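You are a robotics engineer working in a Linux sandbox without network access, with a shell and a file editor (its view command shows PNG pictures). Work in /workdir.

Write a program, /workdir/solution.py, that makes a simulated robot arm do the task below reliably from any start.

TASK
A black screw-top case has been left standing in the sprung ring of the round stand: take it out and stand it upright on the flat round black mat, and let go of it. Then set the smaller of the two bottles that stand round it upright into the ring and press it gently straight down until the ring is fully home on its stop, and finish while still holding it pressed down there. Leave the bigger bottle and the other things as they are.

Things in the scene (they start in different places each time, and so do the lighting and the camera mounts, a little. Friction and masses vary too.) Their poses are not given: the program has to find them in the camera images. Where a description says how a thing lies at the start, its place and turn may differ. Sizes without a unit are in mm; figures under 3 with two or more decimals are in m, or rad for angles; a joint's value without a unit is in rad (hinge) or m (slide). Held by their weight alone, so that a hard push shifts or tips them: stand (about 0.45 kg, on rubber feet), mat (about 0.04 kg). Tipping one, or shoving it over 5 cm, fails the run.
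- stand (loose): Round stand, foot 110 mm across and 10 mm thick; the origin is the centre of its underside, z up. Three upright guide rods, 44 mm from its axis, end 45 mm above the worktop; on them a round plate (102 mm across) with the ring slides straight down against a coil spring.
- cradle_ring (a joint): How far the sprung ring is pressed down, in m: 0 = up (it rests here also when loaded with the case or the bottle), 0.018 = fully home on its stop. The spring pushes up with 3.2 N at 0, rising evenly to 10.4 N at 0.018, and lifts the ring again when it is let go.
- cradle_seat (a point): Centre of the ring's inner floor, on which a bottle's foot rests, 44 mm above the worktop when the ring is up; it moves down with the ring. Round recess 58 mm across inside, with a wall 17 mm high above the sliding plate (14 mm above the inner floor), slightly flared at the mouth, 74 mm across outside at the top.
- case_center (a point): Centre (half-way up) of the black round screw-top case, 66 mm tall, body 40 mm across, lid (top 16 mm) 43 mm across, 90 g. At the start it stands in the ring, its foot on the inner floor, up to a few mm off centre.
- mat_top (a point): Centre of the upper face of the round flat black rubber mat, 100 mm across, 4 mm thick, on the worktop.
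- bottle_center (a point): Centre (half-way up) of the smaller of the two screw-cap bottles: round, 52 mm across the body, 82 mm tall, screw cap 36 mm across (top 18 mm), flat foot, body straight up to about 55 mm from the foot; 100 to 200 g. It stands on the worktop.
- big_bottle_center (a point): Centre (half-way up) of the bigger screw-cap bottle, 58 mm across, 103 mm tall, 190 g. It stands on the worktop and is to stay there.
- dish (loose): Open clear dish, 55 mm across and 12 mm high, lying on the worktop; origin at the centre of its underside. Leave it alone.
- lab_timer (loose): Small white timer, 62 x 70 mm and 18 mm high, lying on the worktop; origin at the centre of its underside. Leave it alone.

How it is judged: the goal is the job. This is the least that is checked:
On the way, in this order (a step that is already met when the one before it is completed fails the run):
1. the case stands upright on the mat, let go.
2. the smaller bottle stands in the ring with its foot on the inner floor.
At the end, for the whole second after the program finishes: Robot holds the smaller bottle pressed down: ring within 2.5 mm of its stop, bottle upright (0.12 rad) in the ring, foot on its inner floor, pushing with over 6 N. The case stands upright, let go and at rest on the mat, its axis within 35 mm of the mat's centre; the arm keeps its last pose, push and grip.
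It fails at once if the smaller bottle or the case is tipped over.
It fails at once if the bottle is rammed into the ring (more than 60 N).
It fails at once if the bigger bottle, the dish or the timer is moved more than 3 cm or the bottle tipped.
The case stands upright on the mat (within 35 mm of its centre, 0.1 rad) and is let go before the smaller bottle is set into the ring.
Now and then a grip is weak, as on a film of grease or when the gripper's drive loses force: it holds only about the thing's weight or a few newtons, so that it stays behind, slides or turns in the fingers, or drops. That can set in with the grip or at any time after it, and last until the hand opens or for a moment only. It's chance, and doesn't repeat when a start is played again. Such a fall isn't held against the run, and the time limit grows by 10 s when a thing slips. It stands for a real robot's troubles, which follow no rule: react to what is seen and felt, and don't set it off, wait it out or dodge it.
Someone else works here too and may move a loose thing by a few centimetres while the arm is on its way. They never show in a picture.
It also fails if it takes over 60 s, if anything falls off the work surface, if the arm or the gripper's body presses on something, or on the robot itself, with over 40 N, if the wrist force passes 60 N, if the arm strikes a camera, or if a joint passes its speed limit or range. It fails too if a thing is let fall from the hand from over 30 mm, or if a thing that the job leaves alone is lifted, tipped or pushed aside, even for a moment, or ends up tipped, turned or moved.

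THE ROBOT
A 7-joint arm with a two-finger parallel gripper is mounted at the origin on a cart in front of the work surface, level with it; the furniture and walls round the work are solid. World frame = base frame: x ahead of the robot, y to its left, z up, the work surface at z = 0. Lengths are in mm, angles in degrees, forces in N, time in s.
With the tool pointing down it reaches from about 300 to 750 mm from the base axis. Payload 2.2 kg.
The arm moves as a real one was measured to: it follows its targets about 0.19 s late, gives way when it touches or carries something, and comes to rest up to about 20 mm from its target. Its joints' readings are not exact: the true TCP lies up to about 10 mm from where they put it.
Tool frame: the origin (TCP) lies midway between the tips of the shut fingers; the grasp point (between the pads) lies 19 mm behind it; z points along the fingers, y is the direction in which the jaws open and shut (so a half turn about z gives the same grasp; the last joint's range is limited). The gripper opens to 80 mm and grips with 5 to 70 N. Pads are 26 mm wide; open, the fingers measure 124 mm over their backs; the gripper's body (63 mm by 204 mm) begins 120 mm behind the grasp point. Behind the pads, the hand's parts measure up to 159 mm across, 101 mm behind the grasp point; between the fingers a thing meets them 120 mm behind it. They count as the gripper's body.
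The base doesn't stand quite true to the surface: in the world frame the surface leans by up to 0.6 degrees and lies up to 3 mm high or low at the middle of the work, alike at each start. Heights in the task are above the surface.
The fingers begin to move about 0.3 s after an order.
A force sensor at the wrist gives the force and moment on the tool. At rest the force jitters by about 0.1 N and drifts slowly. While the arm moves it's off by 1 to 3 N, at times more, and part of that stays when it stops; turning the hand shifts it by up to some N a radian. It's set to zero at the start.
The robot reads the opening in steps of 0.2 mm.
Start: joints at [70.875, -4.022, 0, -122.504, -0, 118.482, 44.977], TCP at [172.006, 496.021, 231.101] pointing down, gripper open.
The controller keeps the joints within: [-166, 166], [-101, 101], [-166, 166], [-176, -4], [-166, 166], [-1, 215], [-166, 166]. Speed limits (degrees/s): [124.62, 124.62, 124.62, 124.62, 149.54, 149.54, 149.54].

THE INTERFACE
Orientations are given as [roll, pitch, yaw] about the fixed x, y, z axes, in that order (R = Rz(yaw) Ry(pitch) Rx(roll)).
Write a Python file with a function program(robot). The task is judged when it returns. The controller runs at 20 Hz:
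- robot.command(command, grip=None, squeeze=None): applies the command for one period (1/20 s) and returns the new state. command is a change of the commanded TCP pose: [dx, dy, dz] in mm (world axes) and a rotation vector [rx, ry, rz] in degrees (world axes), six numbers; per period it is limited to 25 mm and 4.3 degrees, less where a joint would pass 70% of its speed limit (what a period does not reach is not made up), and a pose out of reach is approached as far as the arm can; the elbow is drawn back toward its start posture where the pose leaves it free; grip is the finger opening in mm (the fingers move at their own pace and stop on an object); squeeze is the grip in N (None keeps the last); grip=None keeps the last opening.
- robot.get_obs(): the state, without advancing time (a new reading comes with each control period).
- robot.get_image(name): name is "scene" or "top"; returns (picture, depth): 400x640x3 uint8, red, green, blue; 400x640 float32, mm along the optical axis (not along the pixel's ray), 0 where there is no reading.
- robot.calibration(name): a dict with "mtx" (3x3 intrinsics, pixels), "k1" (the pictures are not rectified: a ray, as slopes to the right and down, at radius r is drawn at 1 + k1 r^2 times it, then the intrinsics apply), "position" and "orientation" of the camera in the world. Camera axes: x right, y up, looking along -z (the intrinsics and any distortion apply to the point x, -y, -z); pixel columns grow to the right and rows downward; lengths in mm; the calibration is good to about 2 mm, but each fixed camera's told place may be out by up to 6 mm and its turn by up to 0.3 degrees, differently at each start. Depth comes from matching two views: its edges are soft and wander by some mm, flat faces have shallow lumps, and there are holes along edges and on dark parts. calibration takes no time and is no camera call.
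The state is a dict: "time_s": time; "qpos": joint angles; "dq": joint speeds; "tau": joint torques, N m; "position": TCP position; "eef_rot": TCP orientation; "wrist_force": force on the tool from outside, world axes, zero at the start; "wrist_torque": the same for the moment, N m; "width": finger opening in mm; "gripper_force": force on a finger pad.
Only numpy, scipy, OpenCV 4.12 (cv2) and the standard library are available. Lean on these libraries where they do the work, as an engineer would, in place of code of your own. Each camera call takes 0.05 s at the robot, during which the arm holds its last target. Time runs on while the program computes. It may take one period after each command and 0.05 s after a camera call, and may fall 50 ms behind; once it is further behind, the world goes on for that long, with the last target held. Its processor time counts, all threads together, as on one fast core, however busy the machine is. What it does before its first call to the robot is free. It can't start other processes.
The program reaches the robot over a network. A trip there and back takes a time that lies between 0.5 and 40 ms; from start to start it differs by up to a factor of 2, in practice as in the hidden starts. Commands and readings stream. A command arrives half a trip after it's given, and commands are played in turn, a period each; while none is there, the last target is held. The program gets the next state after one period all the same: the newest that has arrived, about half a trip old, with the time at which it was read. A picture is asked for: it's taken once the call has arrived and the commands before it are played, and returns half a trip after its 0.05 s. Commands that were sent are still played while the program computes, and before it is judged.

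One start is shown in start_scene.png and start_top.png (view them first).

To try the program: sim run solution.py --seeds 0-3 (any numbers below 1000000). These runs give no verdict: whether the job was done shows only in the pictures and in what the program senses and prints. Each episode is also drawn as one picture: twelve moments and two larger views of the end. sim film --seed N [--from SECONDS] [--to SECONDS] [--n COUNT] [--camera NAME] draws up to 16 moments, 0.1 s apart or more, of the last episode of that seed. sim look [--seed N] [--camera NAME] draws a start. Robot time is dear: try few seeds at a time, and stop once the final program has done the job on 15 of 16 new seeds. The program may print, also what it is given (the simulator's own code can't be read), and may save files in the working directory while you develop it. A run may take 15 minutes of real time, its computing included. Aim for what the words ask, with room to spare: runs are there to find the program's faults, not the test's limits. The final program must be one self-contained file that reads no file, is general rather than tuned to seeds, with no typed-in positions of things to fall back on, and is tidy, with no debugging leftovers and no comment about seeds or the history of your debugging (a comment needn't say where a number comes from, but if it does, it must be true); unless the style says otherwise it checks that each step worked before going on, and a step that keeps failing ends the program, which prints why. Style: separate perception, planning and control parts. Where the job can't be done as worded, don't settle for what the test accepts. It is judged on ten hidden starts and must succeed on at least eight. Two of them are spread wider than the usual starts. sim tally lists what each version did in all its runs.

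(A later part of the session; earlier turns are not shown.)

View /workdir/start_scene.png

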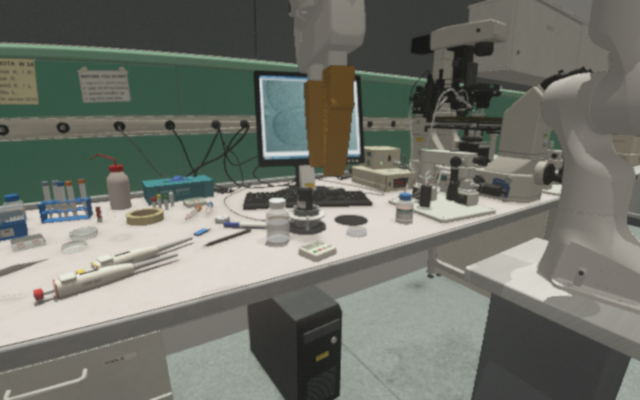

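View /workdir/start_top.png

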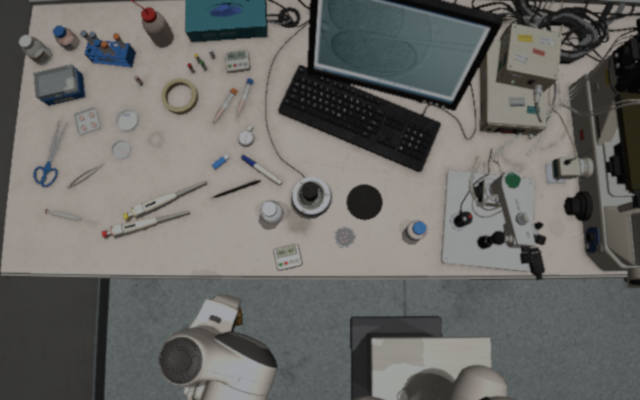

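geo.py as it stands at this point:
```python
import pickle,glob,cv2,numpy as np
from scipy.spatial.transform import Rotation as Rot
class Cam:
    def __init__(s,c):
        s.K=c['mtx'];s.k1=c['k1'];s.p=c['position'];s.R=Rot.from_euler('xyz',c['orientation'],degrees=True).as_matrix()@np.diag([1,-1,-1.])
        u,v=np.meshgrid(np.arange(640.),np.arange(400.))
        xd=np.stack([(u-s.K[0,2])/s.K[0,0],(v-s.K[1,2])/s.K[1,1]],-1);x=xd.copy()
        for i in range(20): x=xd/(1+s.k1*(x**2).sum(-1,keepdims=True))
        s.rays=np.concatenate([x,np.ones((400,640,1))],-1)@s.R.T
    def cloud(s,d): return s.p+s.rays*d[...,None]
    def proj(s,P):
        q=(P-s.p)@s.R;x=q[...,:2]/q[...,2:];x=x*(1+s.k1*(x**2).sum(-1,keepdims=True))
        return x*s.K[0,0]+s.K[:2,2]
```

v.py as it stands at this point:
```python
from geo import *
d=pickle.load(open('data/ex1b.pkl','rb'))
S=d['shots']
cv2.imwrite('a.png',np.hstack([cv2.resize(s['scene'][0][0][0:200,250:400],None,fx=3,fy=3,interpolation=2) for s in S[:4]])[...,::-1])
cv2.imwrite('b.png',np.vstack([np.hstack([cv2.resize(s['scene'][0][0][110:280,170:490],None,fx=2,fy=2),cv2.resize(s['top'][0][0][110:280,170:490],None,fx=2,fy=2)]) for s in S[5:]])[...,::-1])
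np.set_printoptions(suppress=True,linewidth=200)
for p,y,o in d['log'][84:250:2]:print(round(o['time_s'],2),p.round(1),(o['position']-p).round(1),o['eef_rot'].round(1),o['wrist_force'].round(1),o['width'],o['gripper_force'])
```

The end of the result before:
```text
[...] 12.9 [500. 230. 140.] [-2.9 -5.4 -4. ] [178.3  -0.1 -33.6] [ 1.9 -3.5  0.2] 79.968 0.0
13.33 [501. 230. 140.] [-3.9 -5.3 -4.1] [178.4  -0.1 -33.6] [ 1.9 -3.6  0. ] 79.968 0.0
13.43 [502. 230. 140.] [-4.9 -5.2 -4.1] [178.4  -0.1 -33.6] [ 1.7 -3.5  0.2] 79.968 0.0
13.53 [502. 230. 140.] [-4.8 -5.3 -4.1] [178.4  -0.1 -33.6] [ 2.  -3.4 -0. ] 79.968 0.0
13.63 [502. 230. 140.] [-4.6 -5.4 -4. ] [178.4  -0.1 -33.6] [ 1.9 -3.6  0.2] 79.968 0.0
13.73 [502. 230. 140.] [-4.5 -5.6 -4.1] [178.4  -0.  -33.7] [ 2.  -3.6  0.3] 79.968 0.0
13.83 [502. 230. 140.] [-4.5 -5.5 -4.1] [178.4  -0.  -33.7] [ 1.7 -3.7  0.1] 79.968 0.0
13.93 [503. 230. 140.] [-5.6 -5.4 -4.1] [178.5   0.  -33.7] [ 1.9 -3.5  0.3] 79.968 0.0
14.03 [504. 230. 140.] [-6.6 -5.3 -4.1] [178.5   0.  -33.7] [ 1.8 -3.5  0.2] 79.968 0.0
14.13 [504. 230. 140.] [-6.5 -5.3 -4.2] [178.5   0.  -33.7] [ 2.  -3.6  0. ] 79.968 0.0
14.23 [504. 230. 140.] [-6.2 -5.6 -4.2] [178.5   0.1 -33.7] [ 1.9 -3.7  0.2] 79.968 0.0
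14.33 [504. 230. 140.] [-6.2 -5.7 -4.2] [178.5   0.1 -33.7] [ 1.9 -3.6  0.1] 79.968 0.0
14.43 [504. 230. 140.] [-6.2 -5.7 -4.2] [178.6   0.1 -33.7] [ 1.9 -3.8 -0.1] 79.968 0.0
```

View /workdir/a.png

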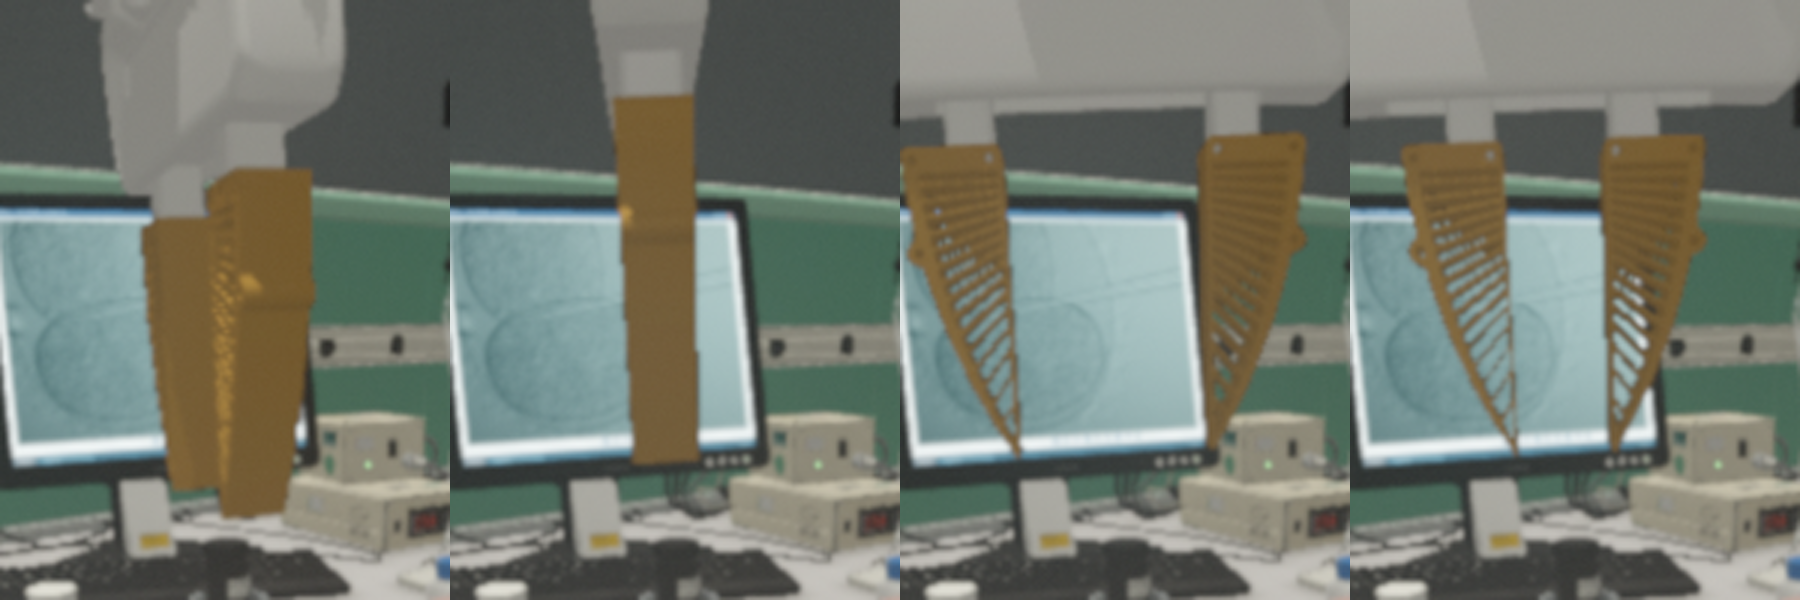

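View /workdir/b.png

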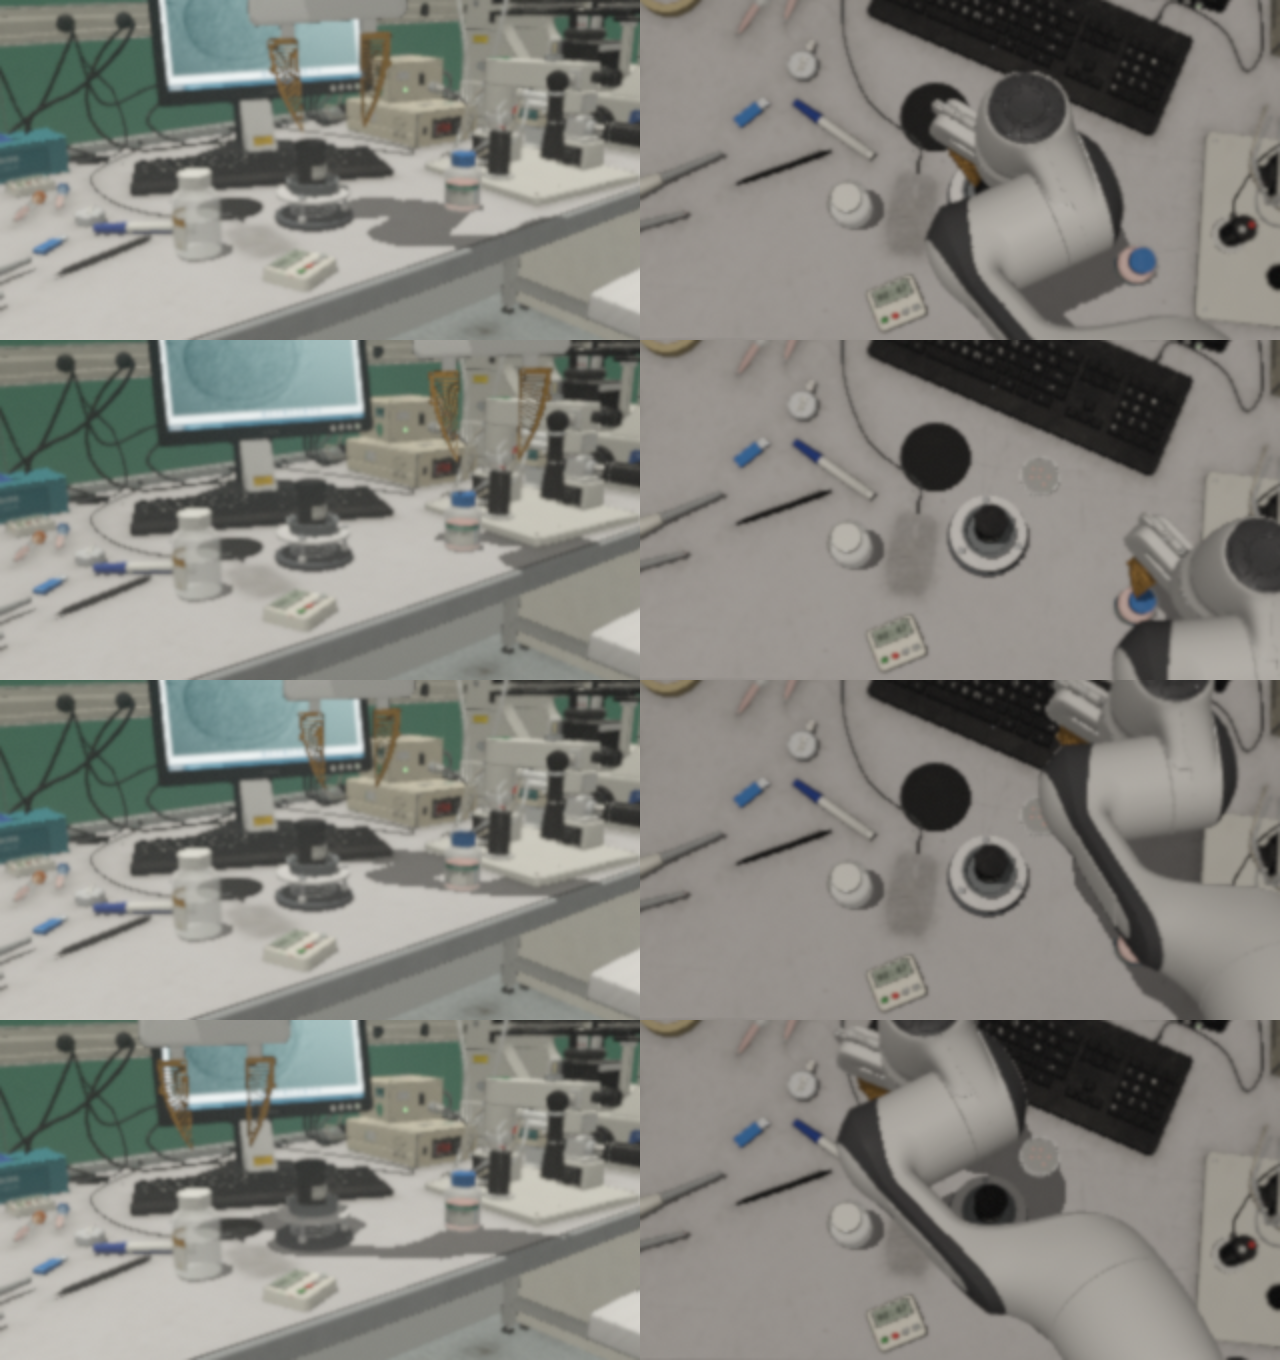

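```bash
cd /workdir; rm data/ex1.pkl; cat > v.py <<'E'
from geo import *
d=pickle.load(open('data/ex1b.pkl','rb'));c=Cam(d['scene_cal'])
rows=[]
for i in (0,2,5,6,7,8):
    s=d['shots'][i];o=s['obs'];R=Rot.from_euler('xyz',o['eef_rot'],degrees=True).as_matrix()
    im=np.full((600,1000,3),255,'u1')
    for g in range(-140,141,20):
        cv2.line(im,(300+g*2,0),(300+g*2,600),(220,220,220) if g else (0,0,255));
        if abs(g)<=80:cv2.line(im,(800+g*2,0),(800+g*2,600),(220,220,220) if g else (0,0,255))
    for g in range(-280,1,20):cv2.line(im,(0,570+g*2),(1000,570+g*2),(220,220,220) if g%100 else (0,0,255))
    for rgb,dep in s['scene']:
        Q=(c.cloud(dep)-o['position'])@R;m=(dep>0)&(abs(Q[...,0])<90)&(abs(Q[...,1])<140)&(Q[...,2]<10)&(Q[...,2]>-280)
        for q,col in zip(Q[m],rgb[m]):
            col=tuple(int(v*.7) for v in col[::-1])
            cv2.circle(im,(int(300+2*q[1]),int(570+2*q[2])),1,col,-1);cv2.circle(im,(int(800+2*q[0]),int(570+2*q[2])),1,col,-1)
    rows.append(im)
cv2.imwrite('a.png',np.vstack([np.hstack(rows[i:i+2]) for i in (0,2,4)]))
E
python3 v.py
```

View /workdir/a.png

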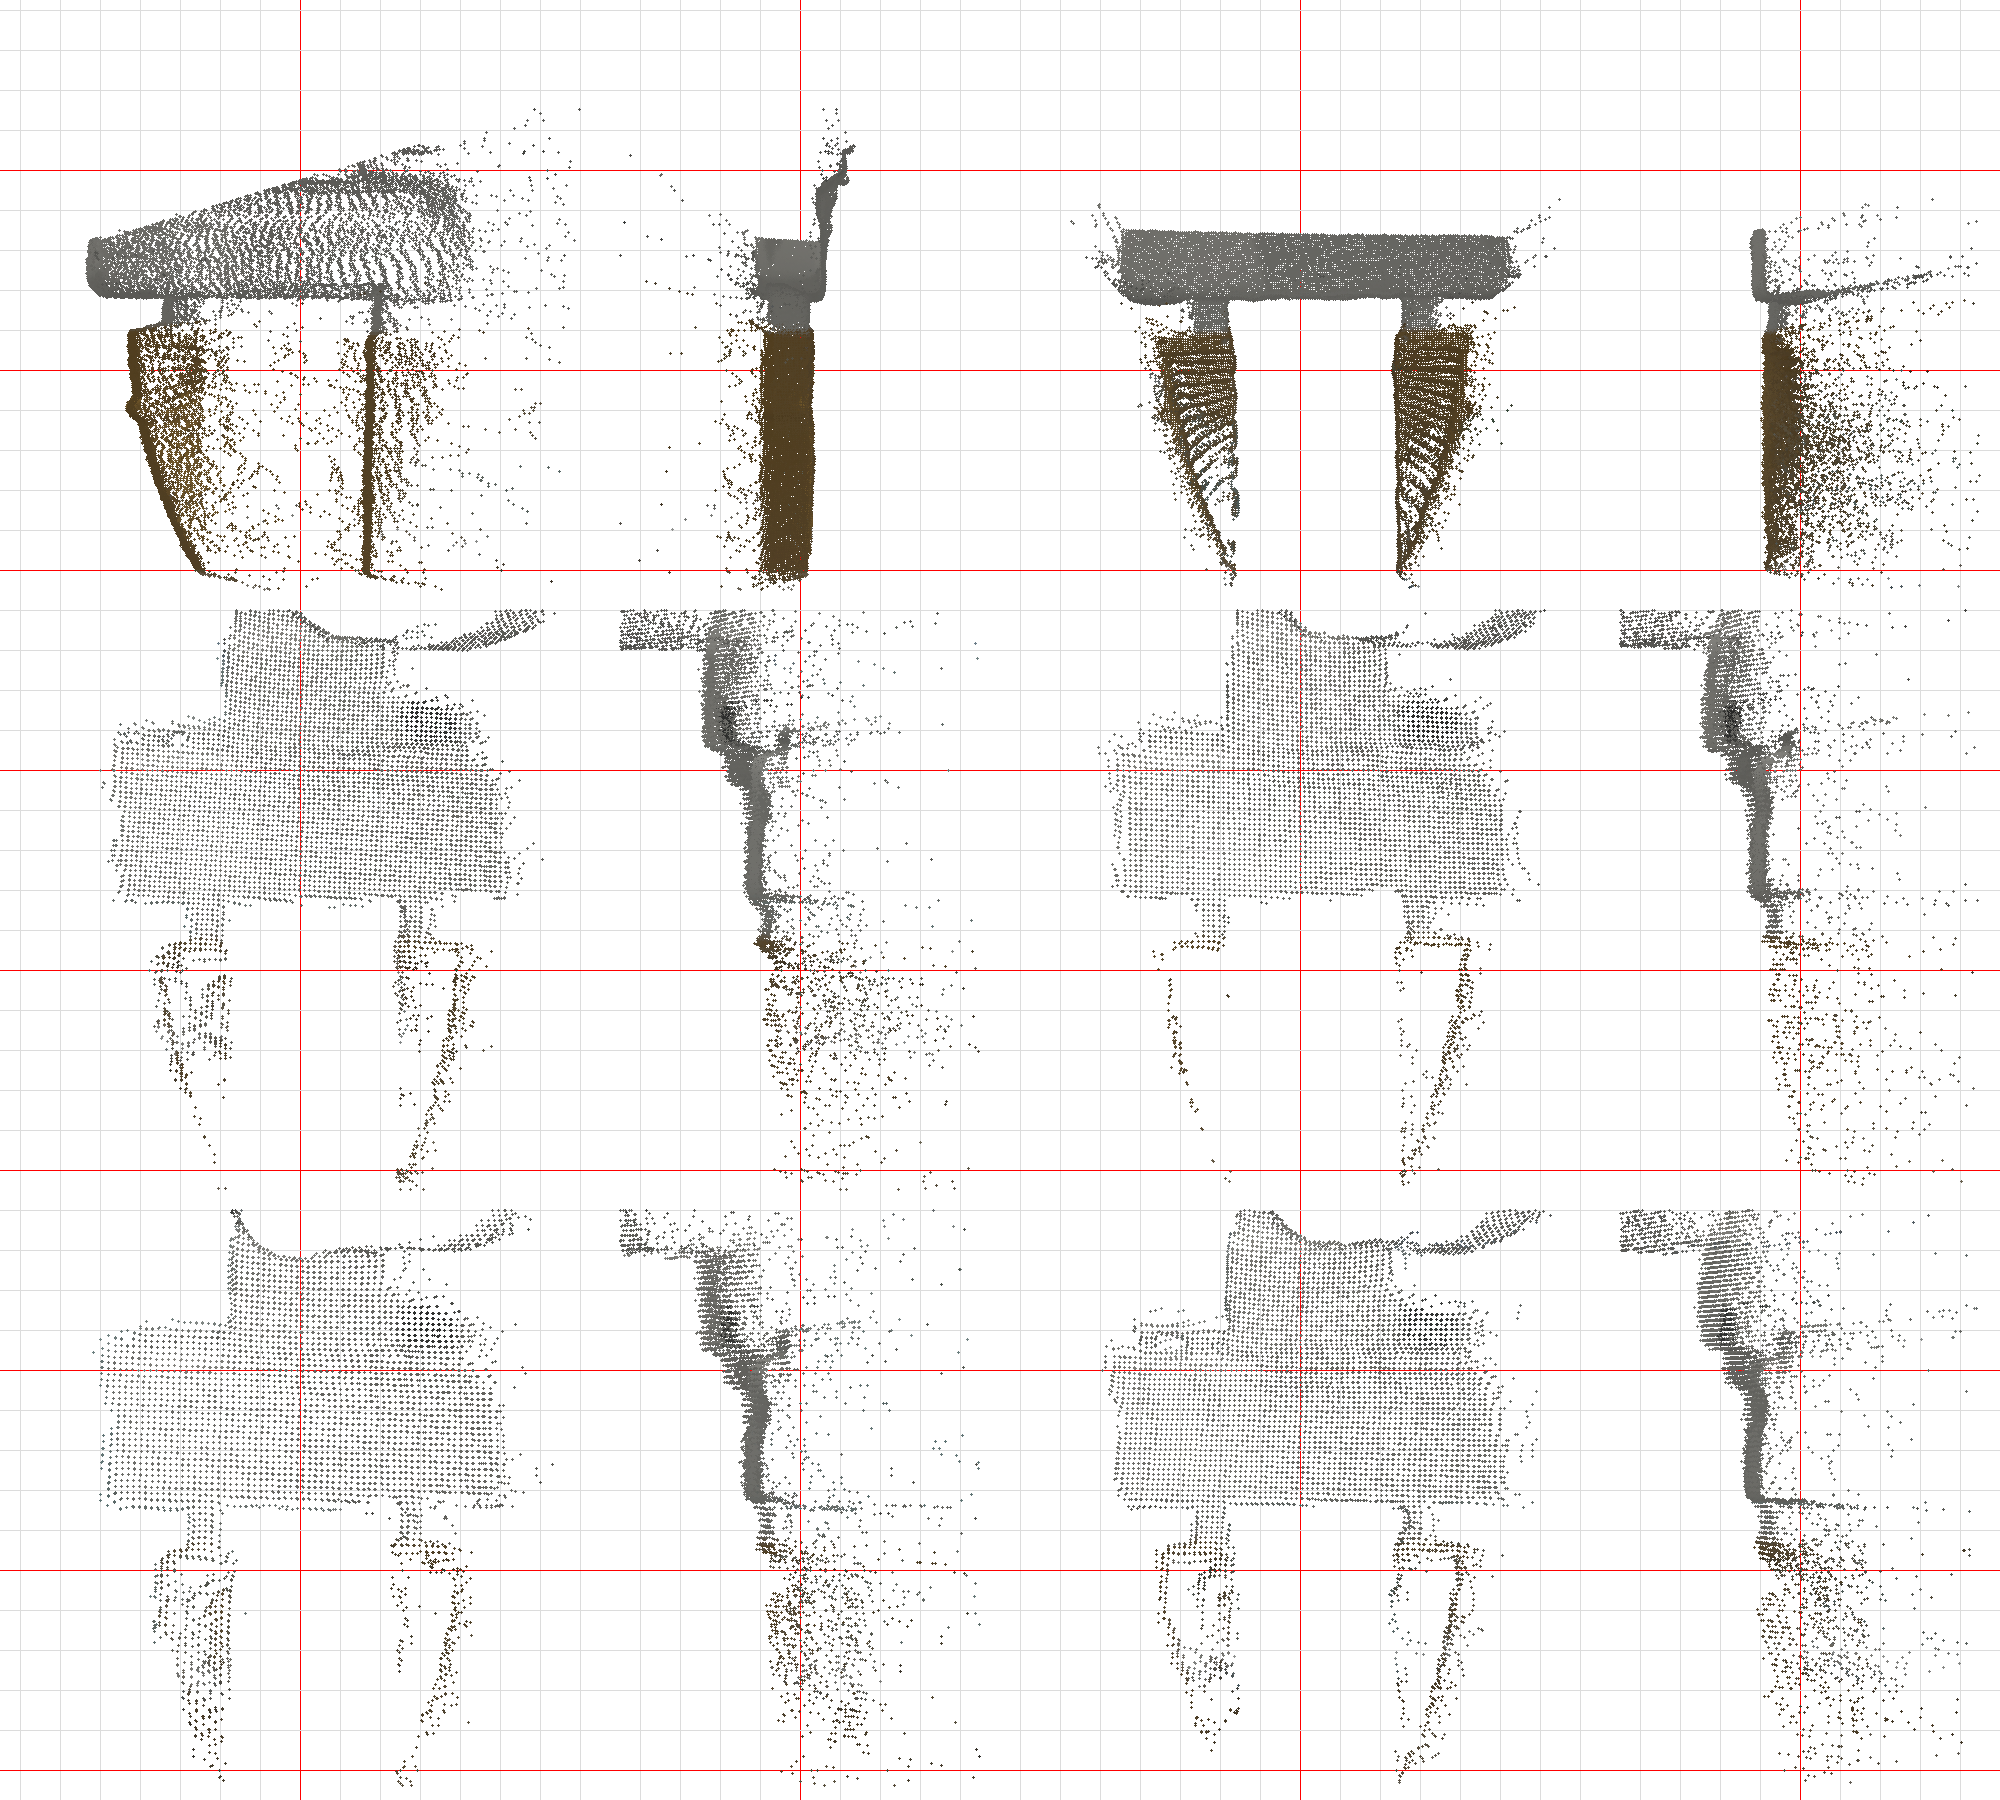

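```bash
cd /workdir; cat > v.py <<'E'
from geo import *
from scipy import ndimage as ni, optimize as op
np.set_printoptions(suppress=True,linewidth=200,precision=1)
D=[pickle.load(open(f,'rb')) for f in sorted(glob.glob('data/c_*'))]
def lev(c,dep):
    C=c.cloud(dep);P=C.reshape(-1,3)
    P=P[(P[:,0]>360)&(P[:,0]<750)&(P[:,1]>0)&(P[:,1]<650)&(abs(P[:,2])<20)]
    A=np.c_[P[:,:2],np.ones(len(P))];m=np.ones(len(P),bool)
    for t in (8,5,4,4): w=np.linalg.lstsq(A[m],P[m,2],rcond=None)[0];r=P[:,2]-A@w;m=abs(r)<t
    C[...,2]-=C[...,:2]@w[:2]+w[2];C[dep==0]=np.nan;return C
im=np.full((1200,1500,3),255,'u1')
for d in D:
    ct,cs=Cam(d['top_cal']),Cam(d['scene_cal'])
    T=[lev(ct,x[1]) for x in d['top']];S=[lev(cs,x[1]) for x in d['scene']]
    C=np.nanmean(T,0);m=(C[...,2]>30)&(C[...,0]>330)&(C[...,0]<720)&(C[...,1]>-60)&(C[...,1]<620)
    L,n=ni.label(m);print()
    for l in range(1,n+1):
        P=C[L==l]
        if len(P)<150:continue
        h=np.percentile(P[:,2],95);c0=P[:,:2].mean(0)
        k='stand' if len(P)>800 else 'small' if h<92 else 'big'
        for nm,zt,rr,z0,z1,r in {'stand':[('case',95,35,66,104,20.5),('stand',25,70,46,56,35.5)],'small':[('small',45,40,10,52,26)],'big':[('big',55,45,10,65,29)]}[k]:
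            tc=np.array([t[(t[...,2]>zt)&(np.linalg.norm(t[...,:2]-c0,axis=-1)<rr)][:,:2].mean(0) for t in T])
            sc=[]
            for s in S:
                Q=s[(s[...,2]>z0)&(s[...,2]<z1)&(np.linalg.norm(s[...,:2]-c0,axis=-1)<r+22)][:,:2]
                if len(Q)<10: sc.append([np.nan]*2);continue
                sc.append(op.least_squares(lambda c:np.linalg.norm(Q-c,axis=1)-r,np.median(Q,0)+.8*r*np.array([.83,-.55]),loss='cauchy',f_scale=1.5).x)
            sc=np.array(sc);B=np.array([[.83,-.55],[.55,.83]])
            print(nm.ljust(6),round(h),tc.mean(0),'sd',tc.std(0),'scene-top(depth,lat)',B@(sc.mean(0)-tc.mean(0)),'sd',(sc@B.T).std(0),len(Q))
            if nm!='case' and len(Q)>50:
              for row,(X,cc) in enumerate(((S[0],sc.mean(0)),(T[0],tc.mean(0)))):
                R=np.linalg.norm(X[...,:2]-cc,axis=-1);mm=(R<80)&(X[...,2]<120)
                for a,b in zip(R[mm],X[mm][:,2]):cv2.circle(im,(int(['stand','small','big'].index(nm)*500+a*5),int(row*600+570-b*5)),1,(0,0,0),-1)
for g in range(0,1500,50):cv2.line(im,(g,0),(g,1200),(255,200,200))
for g in range(20,1200,50):cv2.line(im,(0,g),(1500,g),(255,200,200))
cv2.imwrite('a.png',im)
E
python3 v.py 2>/dev/null
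```

View /workdir/a.png

```text

small  81 [622.6 256.5] sd [0.3 0.5] scene-top(depth,lat) [nan nan] sd [nan nan] 3
case   111 [512.9 328.9] sd [0.9 0.6] scene-top(depth,lat) [12.8 -1.9] sd [0.3 1. ] 148
stand  111 [508.7 330. ] sd [0.4 0.4] scene-top(depth,lat) [18.2  0.8] sd [0.2 0.4] 154
big    104 [486.4 459.3] sd [0.1 0.5] scene-top(depth,lat) [14.2  3.4] sd [0.2 0.3] 504

case   110 [519.3 249.7] sd [1.1 1. ] scene-top(depth,lat) [-3.2 -7.9] sd [0.4 0.7] 193
stand  110 [509.9 249. ] sd [0.4 0.5] scene-top(depth,lat) [ 1.5 -5.6] sd [0.2 0.8] 135
big    104 [494.1 429.8] sd [0.4 0.5] scene-top(depth,lat) [-1.6 -3.8] sd [0.1 0.4] 527
small  81 [417.1  55.1] sd [0.2 0.5] scene-top(depth,lat) [-0.7 -8.9] sd [0.1 0.5] 274

small  82 [553.1 102.8] sd [0.9 0.5] scene-top(depth,lat) [-1.   8.2] sd [0.2 0.2] 211
case   109 [478.6 287. ] sd [0.6 0.7] scene-top(depth,lat) [-4.9  8.1] sd [0.2 0.6] 202
stand  109 [479.1 287. ] sd [0.7 0.3] scene-top(depth,lat) [ 0.  12.3] sd [0.5 0.9] 145
big    102 [477.4 458.5] sd [0.6 0.6] scene-top(depth,lat) [-2.6 12.2] sd [0.  0.3] 543

big    100 [632.7 306.7] sd [0.9 0.5] scene-top(depth,lat) [-0.7  2.5] sd [0.3 0.3] 349
case   112 [526.5 281.1] sd [1.9 0.7] scene-top(depth,lat) [-4.7 -1.6] sd [0.2 0.6] 170
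stand  112 [519.9 280.3] sd [0.6 0.8] scene-top(depth,lat) [0.1 1.3] sd [0.2 0.2] 163
small  82 [485.4 529.7] sd [0.4 0.5] scene-top(depth,lat) [-4.9  2.1] sd [0.  0.3] 444

small  81 [598.6 352. ] sd [0.3 0.5] scene-top(depth,lat) [5.5 7.1] sd [0.3 0.3] 246
case   111 [565.9 174.7] sd [0.8 0.8] scene-top(depth,lat) [2.4 1. ] sd [1.  0.7] 72
stand  111 [561.8 176.7] sd [0.6 0.6] scene-top(depth,lat) [10.   3.9] sd [0.3 0.5] 118
big    102 [442.6 130.5] sd [0.6 0.2] scene-top(depth,lat) [8.3 5.1] sd [0.1 0.5] 383

big    102 [630.2 294.1] sd [0.7 0.7] scene-top(depth,lat) [ 7.  10.9] sd [0.1 0.4] 342
case   112 [445.6 255.6] sd [0.8 1. ] scene-top(depth,lat) [1.5 6.1] sd [0.2 0.2] 197
stand  112 [440.  255.9] sd [0.3 0.4] scene-top(depth,lat) [4.8 9.1] sd [0.9 1.4] 156
small  81 [355.7 351.1] sd [0.4 0.1] scene-top(depth,lat) [0.5 7.9] sd [0.1 0.2] 421

big    103 [597.2 334. ] sd [0.8 0.9] scene-top(depth,lat) [6.2 8.8] sd [0.3 0.5] 364
case   110 [448.6 215.2] sd [0.7 0.4] scene-top(depth,lat) [4.9 5.1] sd [0.2 0.3] 171
stand  110 [448.4 216.7] sd [0.3 0.7] scene-top(depth,lat) [11.4  4.7] sd [0.2 0.5] 138
small  83 [408.  386.2] sd [0.2 0.7] scene-top(depth,lat) [6.4 6.7] sd [0.1 0.2] 392

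big    104 [597.9 308.4] sd [0.3 0.5] scene-top(depth,lat) [0.8 0.6] sd [0.2 0.3] 365
small  82 [564.  119.1] sd [0.7 0.7] scene-top(depth,lat) [0.7 1.6] sd [0.2 0.3] 127
case   111 [504.2 226.3] sd [1.2 1.2] scene-top(depth,lat) [-1.  -3.3] sd [0.1 0.2] 171
stand  111 [502.4 222.9] sd [0.8 0.4] scene-top(depth,lat) [ 2.7 -1.8] sd [0.2 0.4] 130
```

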